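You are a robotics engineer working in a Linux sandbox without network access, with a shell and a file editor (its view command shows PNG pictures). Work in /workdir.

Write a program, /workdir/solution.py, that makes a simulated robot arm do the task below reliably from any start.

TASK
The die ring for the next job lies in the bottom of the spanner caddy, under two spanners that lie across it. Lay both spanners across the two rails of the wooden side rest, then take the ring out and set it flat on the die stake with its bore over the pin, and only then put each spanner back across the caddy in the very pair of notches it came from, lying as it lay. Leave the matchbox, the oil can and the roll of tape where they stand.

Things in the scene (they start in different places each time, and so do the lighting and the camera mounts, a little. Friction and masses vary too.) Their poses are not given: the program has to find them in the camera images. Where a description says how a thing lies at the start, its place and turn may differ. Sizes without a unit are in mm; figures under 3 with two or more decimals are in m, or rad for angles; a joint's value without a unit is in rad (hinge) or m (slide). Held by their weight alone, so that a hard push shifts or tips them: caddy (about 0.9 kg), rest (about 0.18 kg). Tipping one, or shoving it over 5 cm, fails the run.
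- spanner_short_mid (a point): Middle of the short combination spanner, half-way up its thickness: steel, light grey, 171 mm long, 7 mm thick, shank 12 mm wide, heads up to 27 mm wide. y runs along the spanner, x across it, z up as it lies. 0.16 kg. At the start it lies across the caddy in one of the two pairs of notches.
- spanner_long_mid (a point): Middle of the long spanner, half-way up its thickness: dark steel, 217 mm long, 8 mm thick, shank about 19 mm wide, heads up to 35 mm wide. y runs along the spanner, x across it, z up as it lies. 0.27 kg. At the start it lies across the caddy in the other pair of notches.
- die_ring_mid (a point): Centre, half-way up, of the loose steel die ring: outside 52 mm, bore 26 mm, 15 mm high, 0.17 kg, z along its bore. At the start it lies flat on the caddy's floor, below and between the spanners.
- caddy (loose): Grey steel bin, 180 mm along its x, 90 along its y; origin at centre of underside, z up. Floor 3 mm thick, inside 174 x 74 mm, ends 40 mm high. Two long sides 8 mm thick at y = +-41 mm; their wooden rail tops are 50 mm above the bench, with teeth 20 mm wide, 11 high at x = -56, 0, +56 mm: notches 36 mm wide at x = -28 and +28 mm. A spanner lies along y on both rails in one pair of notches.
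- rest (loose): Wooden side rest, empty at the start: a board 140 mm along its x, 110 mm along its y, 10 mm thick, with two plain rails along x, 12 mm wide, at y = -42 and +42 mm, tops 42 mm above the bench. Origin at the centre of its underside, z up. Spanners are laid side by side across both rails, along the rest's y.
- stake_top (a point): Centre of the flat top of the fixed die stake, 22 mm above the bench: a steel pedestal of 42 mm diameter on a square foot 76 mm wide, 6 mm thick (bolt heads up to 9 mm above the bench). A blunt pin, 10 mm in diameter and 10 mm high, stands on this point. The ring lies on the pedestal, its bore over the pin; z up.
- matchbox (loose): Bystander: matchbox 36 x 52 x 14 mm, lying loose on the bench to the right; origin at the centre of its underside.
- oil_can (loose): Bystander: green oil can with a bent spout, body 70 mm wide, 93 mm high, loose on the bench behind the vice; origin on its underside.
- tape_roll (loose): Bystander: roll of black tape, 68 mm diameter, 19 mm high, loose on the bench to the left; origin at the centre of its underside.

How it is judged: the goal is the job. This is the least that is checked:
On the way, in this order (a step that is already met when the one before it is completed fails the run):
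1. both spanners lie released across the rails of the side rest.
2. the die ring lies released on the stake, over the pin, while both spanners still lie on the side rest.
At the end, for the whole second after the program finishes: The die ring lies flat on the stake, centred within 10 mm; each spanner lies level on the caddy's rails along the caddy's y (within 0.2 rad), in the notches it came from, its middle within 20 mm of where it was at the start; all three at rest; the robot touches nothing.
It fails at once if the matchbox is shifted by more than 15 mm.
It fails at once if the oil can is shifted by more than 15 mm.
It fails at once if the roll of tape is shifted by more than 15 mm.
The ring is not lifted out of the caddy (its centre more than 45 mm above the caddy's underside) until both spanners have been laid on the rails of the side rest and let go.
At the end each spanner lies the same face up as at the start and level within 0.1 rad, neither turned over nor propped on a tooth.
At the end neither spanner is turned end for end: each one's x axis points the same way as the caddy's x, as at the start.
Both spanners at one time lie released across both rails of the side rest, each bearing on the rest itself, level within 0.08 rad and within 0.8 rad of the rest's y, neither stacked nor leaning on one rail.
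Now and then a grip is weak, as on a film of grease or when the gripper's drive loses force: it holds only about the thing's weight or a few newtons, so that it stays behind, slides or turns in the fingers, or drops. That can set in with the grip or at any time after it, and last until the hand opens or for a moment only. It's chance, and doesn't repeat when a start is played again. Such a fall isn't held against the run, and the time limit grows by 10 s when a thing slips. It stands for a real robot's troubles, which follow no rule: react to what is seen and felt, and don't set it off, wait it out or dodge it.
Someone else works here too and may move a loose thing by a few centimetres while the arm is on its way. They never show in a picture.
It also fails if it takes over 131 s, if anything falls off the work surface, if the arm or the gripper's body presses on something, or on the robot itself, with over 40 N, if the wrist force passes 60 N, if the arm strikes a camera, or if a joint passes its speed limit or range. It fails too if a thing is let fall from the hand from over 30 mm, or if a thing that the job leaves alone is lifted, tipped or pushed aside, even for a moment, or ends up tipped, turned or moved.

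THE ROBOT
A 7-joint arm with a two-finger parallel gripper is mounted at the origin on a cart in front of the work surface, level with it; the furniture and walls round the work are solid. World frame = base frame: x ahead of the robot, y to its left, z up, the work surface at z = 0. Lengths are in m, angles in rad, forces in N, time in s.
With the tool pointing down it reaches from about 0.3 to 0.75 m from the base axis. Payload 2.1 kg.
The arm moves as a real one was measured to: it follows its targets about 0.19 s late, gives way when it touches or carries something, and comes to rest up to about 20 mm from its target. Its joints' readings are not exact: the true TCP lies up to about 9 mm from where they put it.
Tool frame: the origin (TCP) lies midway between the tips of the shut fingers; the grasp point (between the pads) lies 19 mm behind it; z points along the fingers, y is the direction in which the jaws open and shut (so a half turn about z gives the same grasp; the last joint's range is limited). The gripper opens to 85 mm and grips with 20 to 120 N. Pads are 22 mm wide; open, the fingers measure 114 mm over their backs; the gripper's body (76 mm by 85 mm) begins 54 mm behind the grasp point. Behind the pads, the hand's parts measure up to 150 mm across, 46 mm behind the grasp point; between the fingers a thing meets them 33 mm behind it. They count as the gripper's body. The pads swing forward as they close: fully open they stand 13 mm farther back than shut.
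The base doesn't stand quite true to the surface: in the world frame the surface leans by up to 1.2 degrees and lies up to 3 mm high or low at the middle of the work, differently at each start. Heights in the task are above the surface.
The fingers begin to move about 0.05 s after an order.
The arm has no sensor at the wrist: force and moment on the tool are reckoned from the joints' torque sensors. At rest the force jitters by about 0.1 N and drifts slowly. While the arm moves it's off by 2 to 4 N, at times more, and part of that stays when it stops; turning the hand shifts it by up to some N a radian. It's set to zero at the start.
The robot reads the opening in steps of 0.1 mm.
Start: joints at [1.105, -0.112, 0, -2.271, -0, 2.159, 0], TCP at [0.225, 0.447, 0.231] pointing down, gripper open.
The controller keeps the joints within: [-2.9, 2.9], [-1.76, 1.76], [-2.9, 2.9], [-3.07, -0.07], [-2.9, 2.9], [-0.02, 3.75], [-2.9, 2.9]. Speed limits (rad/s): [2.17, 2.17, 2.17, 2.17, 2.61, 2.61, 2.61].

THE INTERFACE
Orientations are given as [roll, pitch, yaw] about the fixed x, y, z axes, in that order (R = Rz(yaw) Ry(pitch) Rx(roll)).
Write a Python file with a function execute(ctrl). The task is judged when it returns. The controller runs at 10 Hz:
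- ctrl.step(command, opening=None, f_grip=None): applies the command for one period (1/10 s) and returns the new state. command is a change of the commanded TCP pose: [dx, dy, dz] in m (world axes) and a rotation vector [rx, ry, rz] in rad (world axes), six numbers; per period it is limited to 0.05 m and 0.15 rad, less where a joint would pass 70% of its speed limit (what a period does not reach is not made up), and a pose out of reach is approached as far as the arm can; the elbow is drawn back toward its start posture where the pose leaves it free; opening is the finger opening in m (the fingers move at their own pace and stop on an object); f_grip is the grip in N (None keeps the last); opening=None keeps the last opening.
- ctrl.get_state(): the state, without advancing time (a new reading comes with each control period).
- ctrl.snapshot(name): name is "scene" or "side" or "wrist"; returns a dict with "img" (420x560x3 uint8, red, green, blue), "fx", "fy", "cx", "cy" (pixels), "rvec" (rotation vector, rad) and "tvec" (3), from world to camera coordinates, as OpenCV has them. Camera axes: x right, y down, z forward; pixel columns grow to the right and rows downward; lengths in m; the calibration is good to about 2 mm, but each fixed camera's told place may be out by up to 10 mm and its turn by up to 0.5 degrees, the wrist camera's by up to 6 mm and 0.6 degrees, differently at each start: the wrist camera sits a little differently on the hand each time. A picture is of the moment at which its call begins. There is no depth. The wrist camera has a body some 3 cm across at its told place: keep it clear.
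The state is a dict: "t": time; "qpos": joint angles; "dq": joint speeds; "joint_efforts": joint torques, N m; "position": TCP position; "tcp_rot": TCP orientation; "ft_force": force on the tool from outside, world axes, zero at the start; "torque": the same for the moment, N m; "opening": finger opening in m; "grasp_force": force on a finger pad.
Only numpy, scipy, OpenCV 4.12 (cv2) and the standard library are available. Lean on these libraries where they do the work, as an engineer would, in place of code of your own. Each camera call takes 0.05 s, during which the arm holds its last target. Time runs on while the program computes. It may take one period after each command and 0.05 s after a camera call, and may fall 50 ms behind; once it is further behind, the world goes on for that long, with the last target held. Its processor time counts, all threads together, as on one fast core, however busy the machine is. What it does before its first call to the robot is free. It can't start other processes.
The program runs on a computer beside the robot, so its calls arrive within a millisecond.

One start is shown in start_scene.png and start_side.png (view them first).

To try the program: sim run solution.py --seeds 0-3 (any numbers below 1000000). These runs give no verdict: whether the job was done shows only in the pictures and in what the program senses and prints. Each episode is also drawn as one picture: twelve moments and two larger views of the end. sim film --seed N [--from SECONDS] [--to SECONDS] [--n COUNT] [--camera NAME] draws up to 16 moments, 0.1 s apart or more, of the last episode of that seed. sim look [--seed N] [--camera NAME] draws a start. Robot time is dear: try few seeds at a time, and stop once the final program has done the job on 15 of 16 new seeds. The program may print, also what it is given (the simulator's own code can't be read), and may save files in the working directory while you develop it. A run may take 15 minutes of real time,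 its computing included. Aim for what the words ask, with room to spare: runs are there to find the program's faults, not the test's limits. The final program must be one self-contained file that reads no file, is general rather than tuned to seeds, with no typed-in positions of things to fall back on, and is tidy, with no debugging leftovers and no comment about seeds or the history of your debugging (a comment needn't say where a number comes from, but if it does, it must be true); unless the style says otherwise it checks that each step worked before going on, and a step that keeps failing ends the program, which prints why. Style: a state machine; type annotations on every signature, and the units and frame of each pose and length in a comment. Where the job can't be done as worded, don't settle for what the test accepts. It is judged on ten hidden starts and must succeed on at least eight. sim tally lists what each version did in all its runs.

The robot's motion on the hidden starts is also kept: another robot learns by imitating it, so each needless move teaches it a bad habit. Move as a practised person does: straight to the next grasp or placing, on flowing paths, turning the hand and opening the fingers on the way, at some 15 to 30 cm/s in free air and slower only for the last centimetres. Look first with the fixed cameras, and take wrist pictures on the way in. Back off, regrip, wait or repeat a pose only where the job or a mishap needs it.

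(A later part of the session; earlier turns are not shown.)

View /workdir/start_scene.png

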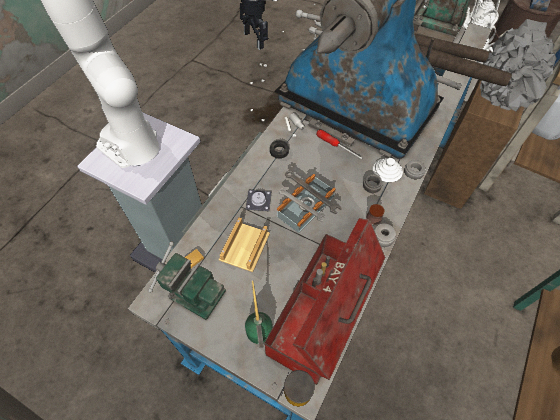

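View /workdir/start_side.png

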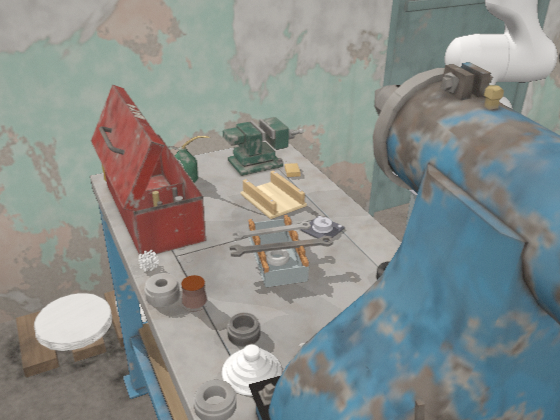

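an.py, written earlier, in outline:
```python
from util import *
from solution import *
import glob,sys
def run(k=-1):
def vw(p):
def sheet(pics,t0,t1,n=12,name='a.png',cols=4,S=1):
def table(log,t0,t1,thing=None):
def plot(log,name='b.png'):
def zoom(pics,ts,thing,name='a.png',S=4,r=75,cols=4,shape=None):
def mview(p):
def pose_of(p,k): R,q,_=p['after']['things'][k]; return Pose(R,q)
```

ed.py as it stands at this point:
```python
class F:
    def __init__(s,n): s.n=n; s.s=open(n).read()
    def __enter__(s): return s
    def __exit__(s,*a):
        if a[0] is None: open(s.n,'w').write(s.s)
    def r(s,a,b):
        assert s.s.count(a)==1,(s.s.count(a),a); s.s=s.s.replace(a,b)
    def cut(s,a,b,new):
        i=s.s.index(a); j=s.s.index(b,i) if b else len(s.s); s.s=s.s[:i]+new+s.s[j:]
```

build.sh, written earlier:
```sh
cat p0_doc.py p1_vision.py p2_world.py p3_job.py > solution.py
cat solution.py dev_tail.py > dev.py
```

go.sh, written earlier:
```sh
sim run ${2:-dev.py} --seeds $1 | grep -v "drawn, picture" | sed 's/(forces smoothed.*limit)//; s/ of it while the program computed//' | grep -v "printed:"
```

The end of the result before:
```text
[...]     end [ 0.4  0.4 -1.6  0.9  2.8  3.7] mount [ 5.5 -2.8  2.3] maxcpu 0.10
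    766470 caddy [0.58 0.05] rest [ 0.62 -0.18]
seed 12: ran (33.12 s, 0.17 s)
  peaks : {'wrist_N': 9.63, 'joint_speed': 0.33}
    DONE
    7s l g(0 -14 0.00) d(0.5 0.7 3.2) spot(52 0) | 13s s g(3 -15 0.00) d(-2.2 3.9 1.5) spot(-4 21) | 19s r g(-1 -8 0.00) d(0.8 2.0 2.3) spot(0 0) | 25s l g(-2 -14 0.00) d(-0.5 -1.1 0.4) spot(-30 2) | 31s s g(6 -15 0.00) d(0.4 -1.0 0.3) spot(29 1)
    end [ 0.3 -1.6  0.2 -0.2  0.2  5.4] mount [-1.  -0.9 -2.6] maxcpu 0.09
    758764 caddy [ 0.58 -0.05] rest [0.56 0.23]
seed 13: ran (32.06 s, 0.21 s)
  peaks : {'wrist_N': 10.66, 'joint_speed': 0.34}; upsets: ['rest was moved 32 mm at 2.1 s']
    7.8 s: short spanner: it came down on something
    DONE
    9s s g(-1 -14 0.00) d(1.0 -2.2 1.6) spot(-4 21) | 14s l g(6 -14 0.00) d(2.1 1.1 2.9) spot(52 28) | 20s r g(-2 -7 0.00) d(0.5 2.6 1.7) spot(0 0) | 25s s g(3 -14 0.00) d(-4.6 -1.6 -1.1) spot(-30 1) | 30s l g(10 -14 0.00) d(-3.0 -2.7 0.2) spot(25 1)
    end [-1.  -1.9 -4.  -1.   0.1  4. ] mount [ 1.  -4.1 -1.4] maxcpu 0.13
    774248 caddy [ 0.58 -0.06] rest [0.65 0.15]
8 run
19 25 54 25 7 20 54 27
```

```bash
cd /workdir; python3 -c "
from an import *
np.set_printoptions(precision=1)
for r in range(-8,0):
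  log,pics,ev=run(r); o=[]
  for p in pics:
    a=p['after']
    if p['name']=='wrist' and a['holding'] and a['part']=='ring' and a['things']['ring'][2]>=p['s']['t']-.01:
      T=vw(p).told@MOUNT.inv(); o.append(np.r_[(T.inv()@pose_of(p,'ring')).p,Pose(*a['grasp']).inv().p[2]])
  t=[e[0] for e in ev if e[2]=='ring' and e[1]=='release'][0]; n=[n for n in log if n['t']>t][0]
  print(np.median(o,0)*1e3,np.std(o,0)*1e3,'z stake,caddy,rest',np.array([n['things'][k][1][2] for k in ('stake','caddy','rest')])*1e3)
log,pics,ev=run('659500'); table(log,4.8,7.6,'rest'); sheet(pics,4.6,7.6,8)
log,pics,ev=run('774248'); table(log,6.5,8,'rest');sheet(pics,5.8,9,8,'b.png')"
```

View /workdir/a.png

```text
[-4.   0.2 -5.9 -5.8] [0.1 0.  0.2 0. ] z stake,caddy,rest [1.  5.5 3.4]
[-4.1 -0.1 -5.5 -5.3] [0.1 0.  0.1 0. ] z stake,caddy,rest [-1.6  5.2  9.5]
[-1.7 -0.1 -7.9 -6.2] [0.  0.  0.1 0. ] z stake,caddy,rest [0.4 1.7 0.1]
[-1.8 -0.1 -8.5 -7.3] [0.1 0.  0.2 0. ] z stake,caddy,rest [-0.5  1.5  2.8]
[-2.3  0.4 -6.  -6. ] [0.1 0.  0.1 0. ] z stake,caddy,rest [3.3 3.6 2.7]
[-1.6  0.1 -8.3 -7.5] [0.1 0.  0.1 0. ] z stake,caddy,rest [0.8 5.5 1. ]
[-2.2 -0.1 -8.1 -6.6] [0.1 0.  0.1 0. ] z stake,caddy,rest [-5.  -1.5  2.5]
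[-1.6  0.1 -7.5 -7.3] [0.1 0.  0.2 0. ] z stake,caddy,rest [3.  3.2 3.1]
4.89 carry [594.8 -12.3  97.7] [36.9 23.4 -7.2] [-2.6 -2.  -1.5] 10.7 69 [691.6 104.9   2.6] inf
4.99 carry [610.7   0.1 100.6] [ 38.7  23.1 -10. ] [-3.7 -3.7 -2.7] 10.7 69 [691.6 104.9   2.6] inf
5.14 carry [636.9  20.3  97.4] [28.  13.5 -6.8] [-3.4 -2.5 -2.6] 10.7 69 [691.6 104.9   2.6] inf
5.24 carry [650.   30.   92.2] [32.6 16.  -1.6] [-1.9 -2.  -3.9] 10.7 69 [691.6 104.9   2.6] inf
5.44 carry [676.2  46.6  86. ] [16.2  8.8  0.9] [-1.8 -2.6 -2.5] 10.7 69 [662.5  97.3  -2.6] 0.2
5.59 carry [688.6  54.9  82.3] [11.6  4.7 -0.7] [-3.1 -1.  -2. ] 10.7 69 [662.3  94.4  -1.3] 0.2
5.69 carry [694.4  58.8  80.1] [  6.8   1.4 -18.1] [-2.6 -2.6 -3.4] 10.7 69 [662.3  94.4  -1.3] 0.2
5.84 carry [700.8  60.8  69. ] [  0.6  -1.6 -21.2] [-2.5 -1.4 -2. ] 10.7 69 [662.4  93.3  -1.1] 0.2
5.94 carry [701.4  59.6  56.9] [ -0.1  -0.4 -18.7] [-1.2 -0.7 -2. ] 10.7 69 [662.4  93.3  -1.1] 0.2
6.09 carry [701.7  58.2  42.1] [-0.6  0.9 -8.5] [-2.7 -1.3  5.4] 10.7 72 [662.   93.1  -1.4] 0.2
6.19 carry [703.   58.4  42.5] [-1.3 -0.2 15.7] [-3.6 -0.7  2.9] 10.7 73 [662.   93.1  -1.4] 0.2
6.29 carry [703.7  57.9  45.2] [-2.1  0.3 28.6] [-2.9 -2.8 -5.6] 10.7 69 [662.   93.1  -1.4] 0.3
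6.39 carry [703.7  57.4  53.7] [-2.   0.8 28.9] [-1.6 -1.5 -6.3] 10.7 69 [662.   93.1  -1.4] 0.5
6.49 carry [704.   57.4  66.5] [-2.3  0.8 18.8] [ 0.5 -1.2 -4.2] 10.7 69 [662.   93.1  -1.4] 0.5
6.59 carry [704.8  57.8  78.3] [-3.2  0.4  7.2] [-2.7 -1.1 -3.7] 10.7 69 [662.   93.1  -1.4] 0.7
6.69 carry [704.5  58.3  85.2] [-3.4  0.7  4.2] [-0.5 -2.4 -5.2] 10.7 69 [662.   93.1  -1.4] 0.8
6.89 carry [701.5  59.4  88.5] [ 2.1 -0.4 -4.4] [-1.6 -3.2 -3.9] 10.7 69 [664.2  92.3  -0.9] 0.2
7.04 carry [700.5  60.6  86.1] [  3.7  -1.6 -21.5] [-2.6 -2.7 -2.1] 10.7 69 [664.4  92.3  -1. ] 0.1
7.14 carry [701.1  60.2  79.2] [  3.   -1.2 -32.1] [-2.3 -1.7 -0.3] 10.7 69 [664.4  92.3  -1. ] 0.2
7.29 carry [702.7  58.2  56.4] [  1.4   0.9 -17.7] [-1.1 -1.5 -2.3] 10.7 69 [664.4  92.3  -1.4] 0.1
7.39 carry [702.9  57.1  41.4] [ 1.2  1.9 -8.2] [-3.4 -1.8  2.4] 10.7 72 [664.4  92.3  -1.4] 0.2
7.49 carry [703.   57.   31.7] [ 1.1  2.1 -2.6] [-12.9  -2.2  39.1] 10.7 76 [664.4  92.3  -1.4] 0.3
7.59 relea [704.   57.4  31.9] [-1.  -0.4 -0.2] [-1.9 -2.  -0.2] 16.6 0 [664.4  92.3  -1.4] 0.5
6.56 carry [679.  153.2  47.4] [-0.   2.  -9.1] [3.2 3.3 1.6] 10.7 70 [650.  152.5   2.7] 0.2
6.71 carry [680.2 153.4  47.2] [ -0.4   0.9 -13. ] [0.6 3.1 2.5] 10.7 71 [650.9 151.7   2.6] 0.2
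6.81 carry [680.6 153.4  47.1] [ -0.8   0.8 -15.6] [-1.2  2.4  4.8] 10.7 73 [650.9 151.7   2.6] 0.2
6.96 carry [680.9 153.4  46.9] [  0.3   0.9 -15.7] [-1.6  2.3  7.3] 10.7 74 [652.5 151.8   2.5] 0.2
7.06 carry [681.1 153.5  46.8] [  0.3   0.8 -15.6] [-0.7  1.6  9.7] 10.7 75 [652.5 151.8   2.5] 0.2
7.16 carry [681.5 153.6  46.9] [-0.5 -0.1 12.1] [-0.3  1.9  8.6] 10.7 75 [652.5 151.8   2.5] 0.3
7.26 carry [681.7 153.6  47.7] [-0.7 -0.1 25.8] [ 2.6  2.  -1.3] 10.7 69 [652.5 151.8   2.5] 0.5
7.36 carry [680.8 153.3  50.6] [ 0.3  0.2 31.8] [ 3.1  2.5 -2.4] 10.7 69 [652.5 151.8   2.5] 0.5
7.46 carry [680.9 153.6  57.3] [ 0.2 -0.  28.5] [ 3.   3.9 -2.5] 10.7 69 [652.5 151.8   2.5] 0.7
7.56 carry [681.4 154.4  65.5] [-0.3 -0.9 20.5] [ 3.4  1.  -2.5] 10.7 69 [652.5 151.8   2.5] 0.8
7.66 carry [681.6 155.3  72.9] [-0.6 -1.8 13.2] [ 3.5  3.8 -2.3] 10.7 69 [652.5 151.8   2.5] 0.8
7.76 carry [682.  155.3  78.6] [-0.9 -1.8  7.5] [ 3.8  2.5 -2.1] 10.7 69 [652.5 151.8   2.5] 1.0
7.86 carry [682.4 154.3  82.1] [-7.2  0.1  3.5] [ 1.6  3.5 -2.8] 10.7 69 [652.5 151.8   2.5] 1.0
```

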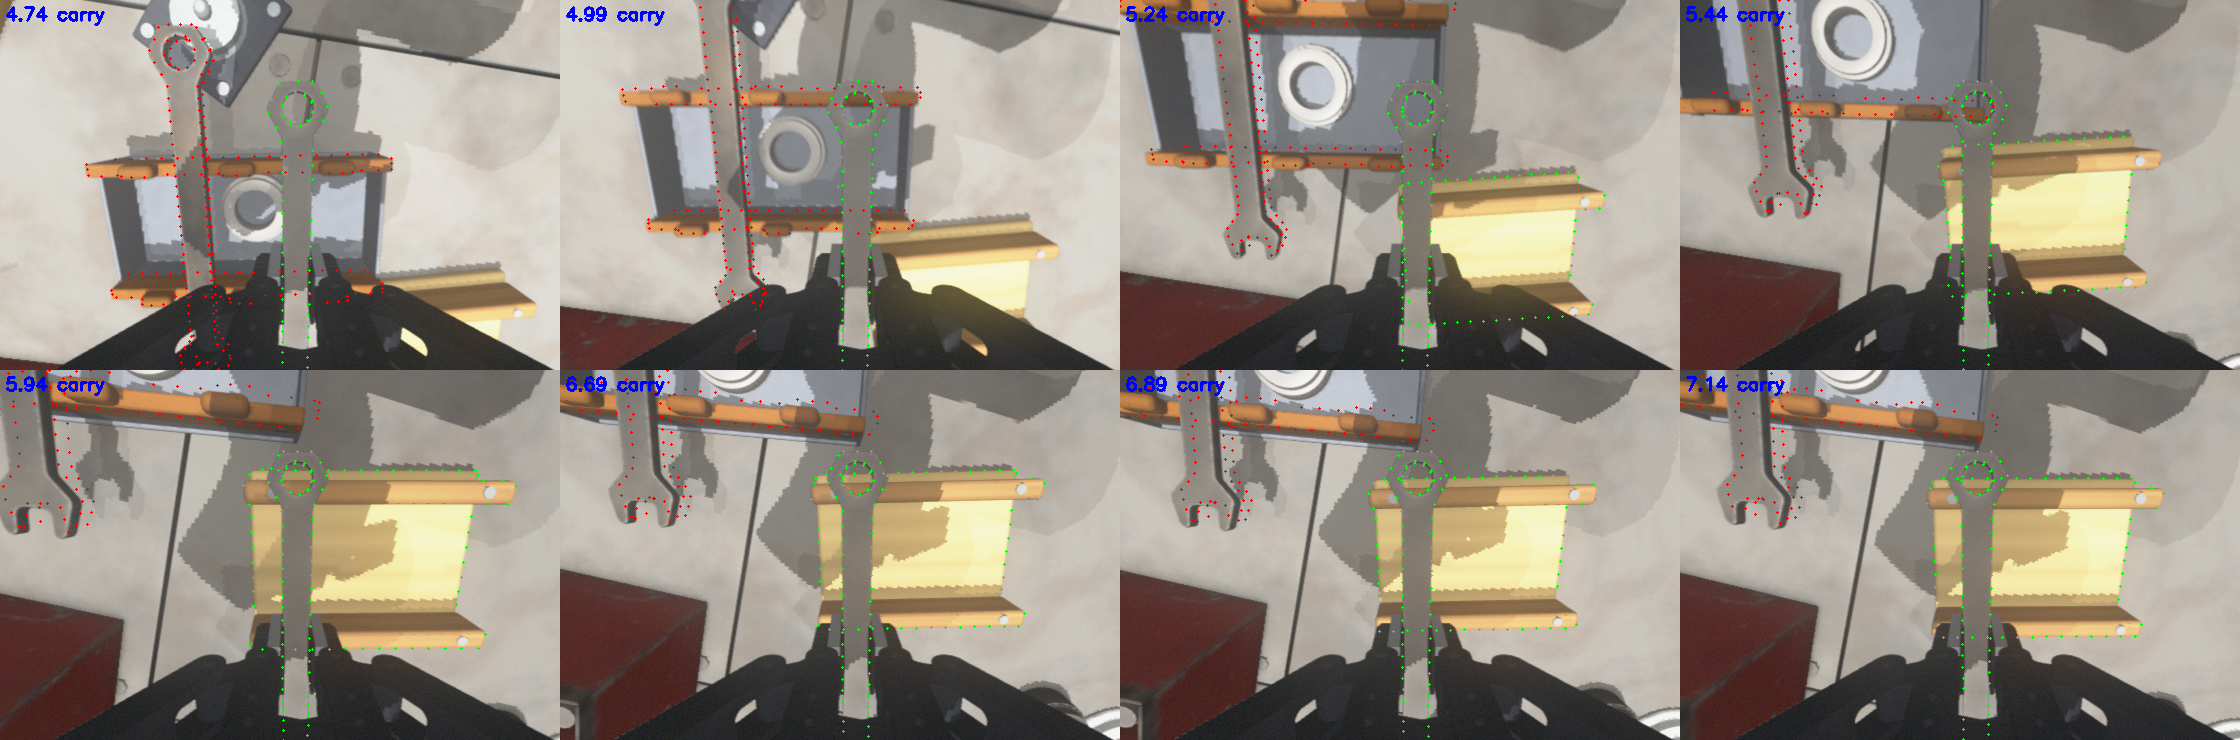

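```bash
cd /workdir; python3 - <<'E'
from ed import F
with F('p1_vision.py') as f:
    f.r("STAKE = Shape([Prism(rectangle(0, 0, 0.038, 0.038), 0.0, 0.006)], Cue.COOL, 0.004)   # origin on the bench","# The stake's foot as it shows in a picture; its origin is on the bench.\nSTAKE = Shape([Prism(rectangle(0, 0, 0.0374, 0.0374), 0.0, 0.006)], Cue.COOL, 0.004)")
with F('p3_job.py') as f:
    f.r("np.linspace(-0.028, 0.028, 9)","np.linspace(-0.024, 0.024, 9)")
    f.r("        toward_caddy = np.sign(rest.inv().apply(world.caddy.pose.p)[0])\n","""        toward_caddy = np.sign(rest.inv().apply(world.caddy.pose.p)[0])
        ends_swapped = (rest.R[:, 0] @ world.caddy.pose.R[:, 0]) * np.cos((part.home or flat(0, 0, 0)).yaw) < 0
""")
    f.r("        best = cost.argmin()\n        ends_swapped = (rest.R[:, 0] @ world.caddy.pose.R[:, 0]) * np.cos((part.home or flat(0, 0, 0)).yaw) < 0\n","""        if self.holding:
            fingers = ys + self.grasp.p[1] * (-1 if ends_swapped else 1)
            cost += 100 * np.maximum(np.abs(fingers) - FINGER_ROOM, 0) ** 2 + 0.01 * (xs - self.spot.p[0]) ** 2
        best = cost.argmin()
""")
    f.r("np.maximum(0.022 - room, 0) ** 2 + np.maximum(0.025 - room_for_hand, 0) ** 2","np.maximum(0.018 - room, 0) ** 2 + np.maximum(0.022 - room_for_hand, 0) ** 2")
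    f.r("np.clip(y, -0.016, 0.016)","np.clip(y, -FINGER_ROOM, FINGER_ROOM)")
    f.r("        return flat(x, home.p[1], part.seat","""        fingers = self.grasp.p[1] * np.cos(straight) if self.holding else 0.0
        y = np.clip(home.p[1] + fingers, -FINGER_ROOM, FINGER_ROOM) - fingers
        return flat(x, y, part.seat""")
    f.r("WEAK_GRIP = 30.0 ","FINGER_ROOM = 0.018    # m by which the fingers may stand off the middle between two rails\nWEAK_GRIP = 30.0 ")
E
sh build.sh
cat > mkinj.sh <<'E'
# usage: mkinj.sh carry_index delay
cat dev.py > inj.py; cat >> inj.py <<F
def inject(s,cmd,opening,f):
    c=[e for e in s.ev if e[1]=='carry']
    if len(c)==$1+1 and s.ev[-1][1]=='carry' and not hasattr(s,'did'):
        j=s.job; a=j.picked_at.p[:2]; b=j.target.pose.p[:2]; u=np.linalg.norm(j.arm.actual[:2]-a)/np.linalg.norm(b-a)
        if u>$2: s.did=1; print('inject',j.arm.now); return cmd,j.held_width+.004,f
    if getattr(s,'did',0) in (1,2): 
        s.did+=1
        if s.did==3: return cmd,0.,f
    return cmd,opening,f
F
E
sh mkinj.sh 0 .4; sh go.sh 14 inj.py; sh mkinj.sh 2 .5; sh go.sh 15 inj.py
```

```text
seed 14: ran (33.25 s, 0.6 s)
  peaks : {'wrist_N': 11.09, 'joint_speed': 0.48}
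    inject 5.075
    5.7 s: long spanner: it slipped out of the fingers
    DONE
    10s l g(16 -13 0.00) d(-1.1 -1.6 0.2) spot(-4 0) | 16s s g(-2 -14 0.00) d(-3.2 -0.7 0.7) spot(52 -6) | 21s r g(-3 -6 0.00) d(0.5 -1.1 -0.5) spot(0 0) | 26s l g(1 -15 0.00) d(-1.6 -2.7 -0.2) spot(-29 -4) | 31s s g(0 -14 0.00) d(-1.6 -3.4 -0.7) spot(27 1)
    end [-0.9 -3.9 -0.6 -2.3  0.5  1.5] mount [ 3.4 -2.7 -0.3] maxcpu 0.73
    003722 caddy [ 0.53 -0.05] rest [0.69 0.13]
1 run
seed 15: ran (31.51 s, 0.21 s)
  peaks : {'wrist_N': 10.73, 'joint_speed': 0.35}
    inject 18.7583
    19.3 s: ring: it slipped out of the fingers
    22.5 s: ring: the fingers closed to 0 mm
    25.0 s: ring: the fingers closed to 0 mm
    27.7 s: ring: the fingers closed to 0 mm
    30.2 s: ring: the fingers closed to 0 mm
    ABORT the ring could not be laid on the stake: the fingers closed to 0 mm
    7s l g(-2 -14 0.00) d(3.0 2.0 0.6) spot(52 0) | 14s s g(-4 -13 0.00) d(0.3 1.3 1.3) spot(4 6)
    end [-173.7  133.4 -278.8  138.5 -163.2  -19.2] mount [-0.1  4.1 -3.2] maxcpu 0.14
    156878 caddy [ 0.56 -0.14] rest [0.68 0.12]
1 run
```

```bash
cd /workdir; python3 -c "
from an import *
log,pics,ev=run(); sheet(pics,18.6,23.5,12); table(log,20.3,22.7,'ring'); print([(round(e[0],1),e[1]) for e in ev if 18<e[0]<26]);print(log[-1]['things']['caddy'][1])
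log,pics,ev=run(-2); sheet(pics,5,10.5,12,'b.png')"
```

View /workdir/a.png

View /workdir/b.png

```text
20.36 reach [499.4 136.4 118.7] [-36.3  39.3  -1.5] [ 2.2 -4.5  0.1] 74.0 0 [416.  226.4  74.3] 0.2
20.51 reach [476.3 165.6 111.9] [-31.4  30.4   1.9] [ 1.3 -3.   0.7] 74.0 0 [412.2 231.9  71. ] 0.1
20.61 reach [459.6 185.3 110.3] [-30.8  28.7  -4.9] [ 0.9 -2.3  2.3] 74.0 0 [412.2 231.9  71. ] 0.2
20.76 reach [436.  211.4 107.8] [-18.9  17.6  -8.7] [ 1.6 -1.7  1.1] 74.0 0 [404.3 244.6  71.1] 0.1
20.86 reach [425.1 222.9 105. ] [-16.9  17.6 -13.4] [ 0.1 -3.1  2.4] 74.0 0 [404.3 244.6  71.1] 0.2
21.01 reach [412.9 235.9  97.7] [-10.8  13.1 -10.1] [ 0.2 -2.3  0.5] 74.0 0 [397.2 254.5  69.8] 0.1
21.11 reach [408.2 241.3  93.6] [-10.2  13.3 -11.4] [ 2.  -3.2  1.2] 74.0 0 [397.2 254.5  69.8] 0.2
21.26 reach [401.5 249.2  87.9] [-6.8  9.4 -7.8] [ 0.2 -3.3  3. ] 74.0 0 [392.9 259.3  67.7] 0.1
21.36 reach [397.8 252.8  85.1] [ -4.1   6.9 -13.9] [-0.1 -2.6  2.7] 74.0 0 [392.9 259.3  67.7] 0.2
21.46 reach [395.6 256.7  81.6] [ -2.    3.2 -15.2] [ 1.3 -1.9  3. ] 74.0 0 [392.9 259.3  67.7] 0.4
21.56 reach [393.9 260.3  74.9] [ -0.3  -0.4 -12.2] [ 0.6 -2.1  2.8] 74.0 0 [392.9 259.3  67.7] 0.4
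21.66 reach [392.7 262.3  67.4] [ 0.9 -2.4 -7.6] [-0.2 -1.6  2.4] 74.0 0 [392.9 259.3  67.7] 0.6
21.76 reach [392.1 262.2  61.2] [ 1.5 -2.3 -1.7] [-1.1 -0.6  2.2] 74.0 0 [392.9 259.3  67.7] 0.6
21.86 grip [392.  261.   57.6] [ 1.6 -1.1  1.9] [-0.1  0.6  1.9] 68.3 0 [392.9 259.3  67.7] 0.8
21.96 grip [392.2 260.   57. ] [ 1.3 -0.1  2.5] [-0.7  0.7  2.2] 53.7 0 [392.9 259.3  67.7] 0.9
22.06 grip [392.4 259.7  57. ] [1.2 0.2 2.5] [-0.9 -0.5  2.5] 38.4 0 [392.9 259.3  67.7] 0.9
22.16 grip [392.4 259.8  57.1] [1.2 0.1 2.4] [-0.8 -1.2  2.7] 23.2 0 [392.9 259.3  67.7] 1.1
22.26 grip [392.6 260.   57.5] [ 1.  -0.1  1.9] [-0.4 -1.5  2.2] 8.3 0 [392.9 259.3  67.7] 1.1
22.36 grip [393.2 260.3  58.7] [ 0.4 -0.4  0.8] [ 0.9 -1.9  1.3] 0.0 0 [392.9 259.3  67.7] 1.2
22.46 grip [393.9 260.8  60.1] [-0.3 -0.9 -0.7] [-0.5 -0.8  2. ] 0.0 0 [392.9 259.3  67.7] 1.4
22.56 find [394.4 260.9  61.4] [-0.8 -1.   7.1] [-0.4 -1.1  1.7] 5.9 0 [392.9 259.3  67.7] 1.4
22.66 find [393.1 259.1  63.5] [ 0.8  0.8 23. ] [-1.1 -1.2 -0.6] 20.8 0 [392.9 259.3  67.7] 1.6
[(19.3, 'find'), (20.0, 'choose'), (20.0, 'reach'), (21.8, 'grip'), (22.5, 'find'), (23.3, 'choose'), (23.3, 'reach'), (24.3, 'grip'), (25.0, 'find'), (25.9, 'choose'), (25.9, 'reach')]
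[ 0.6 -0.1 -0. ]
```

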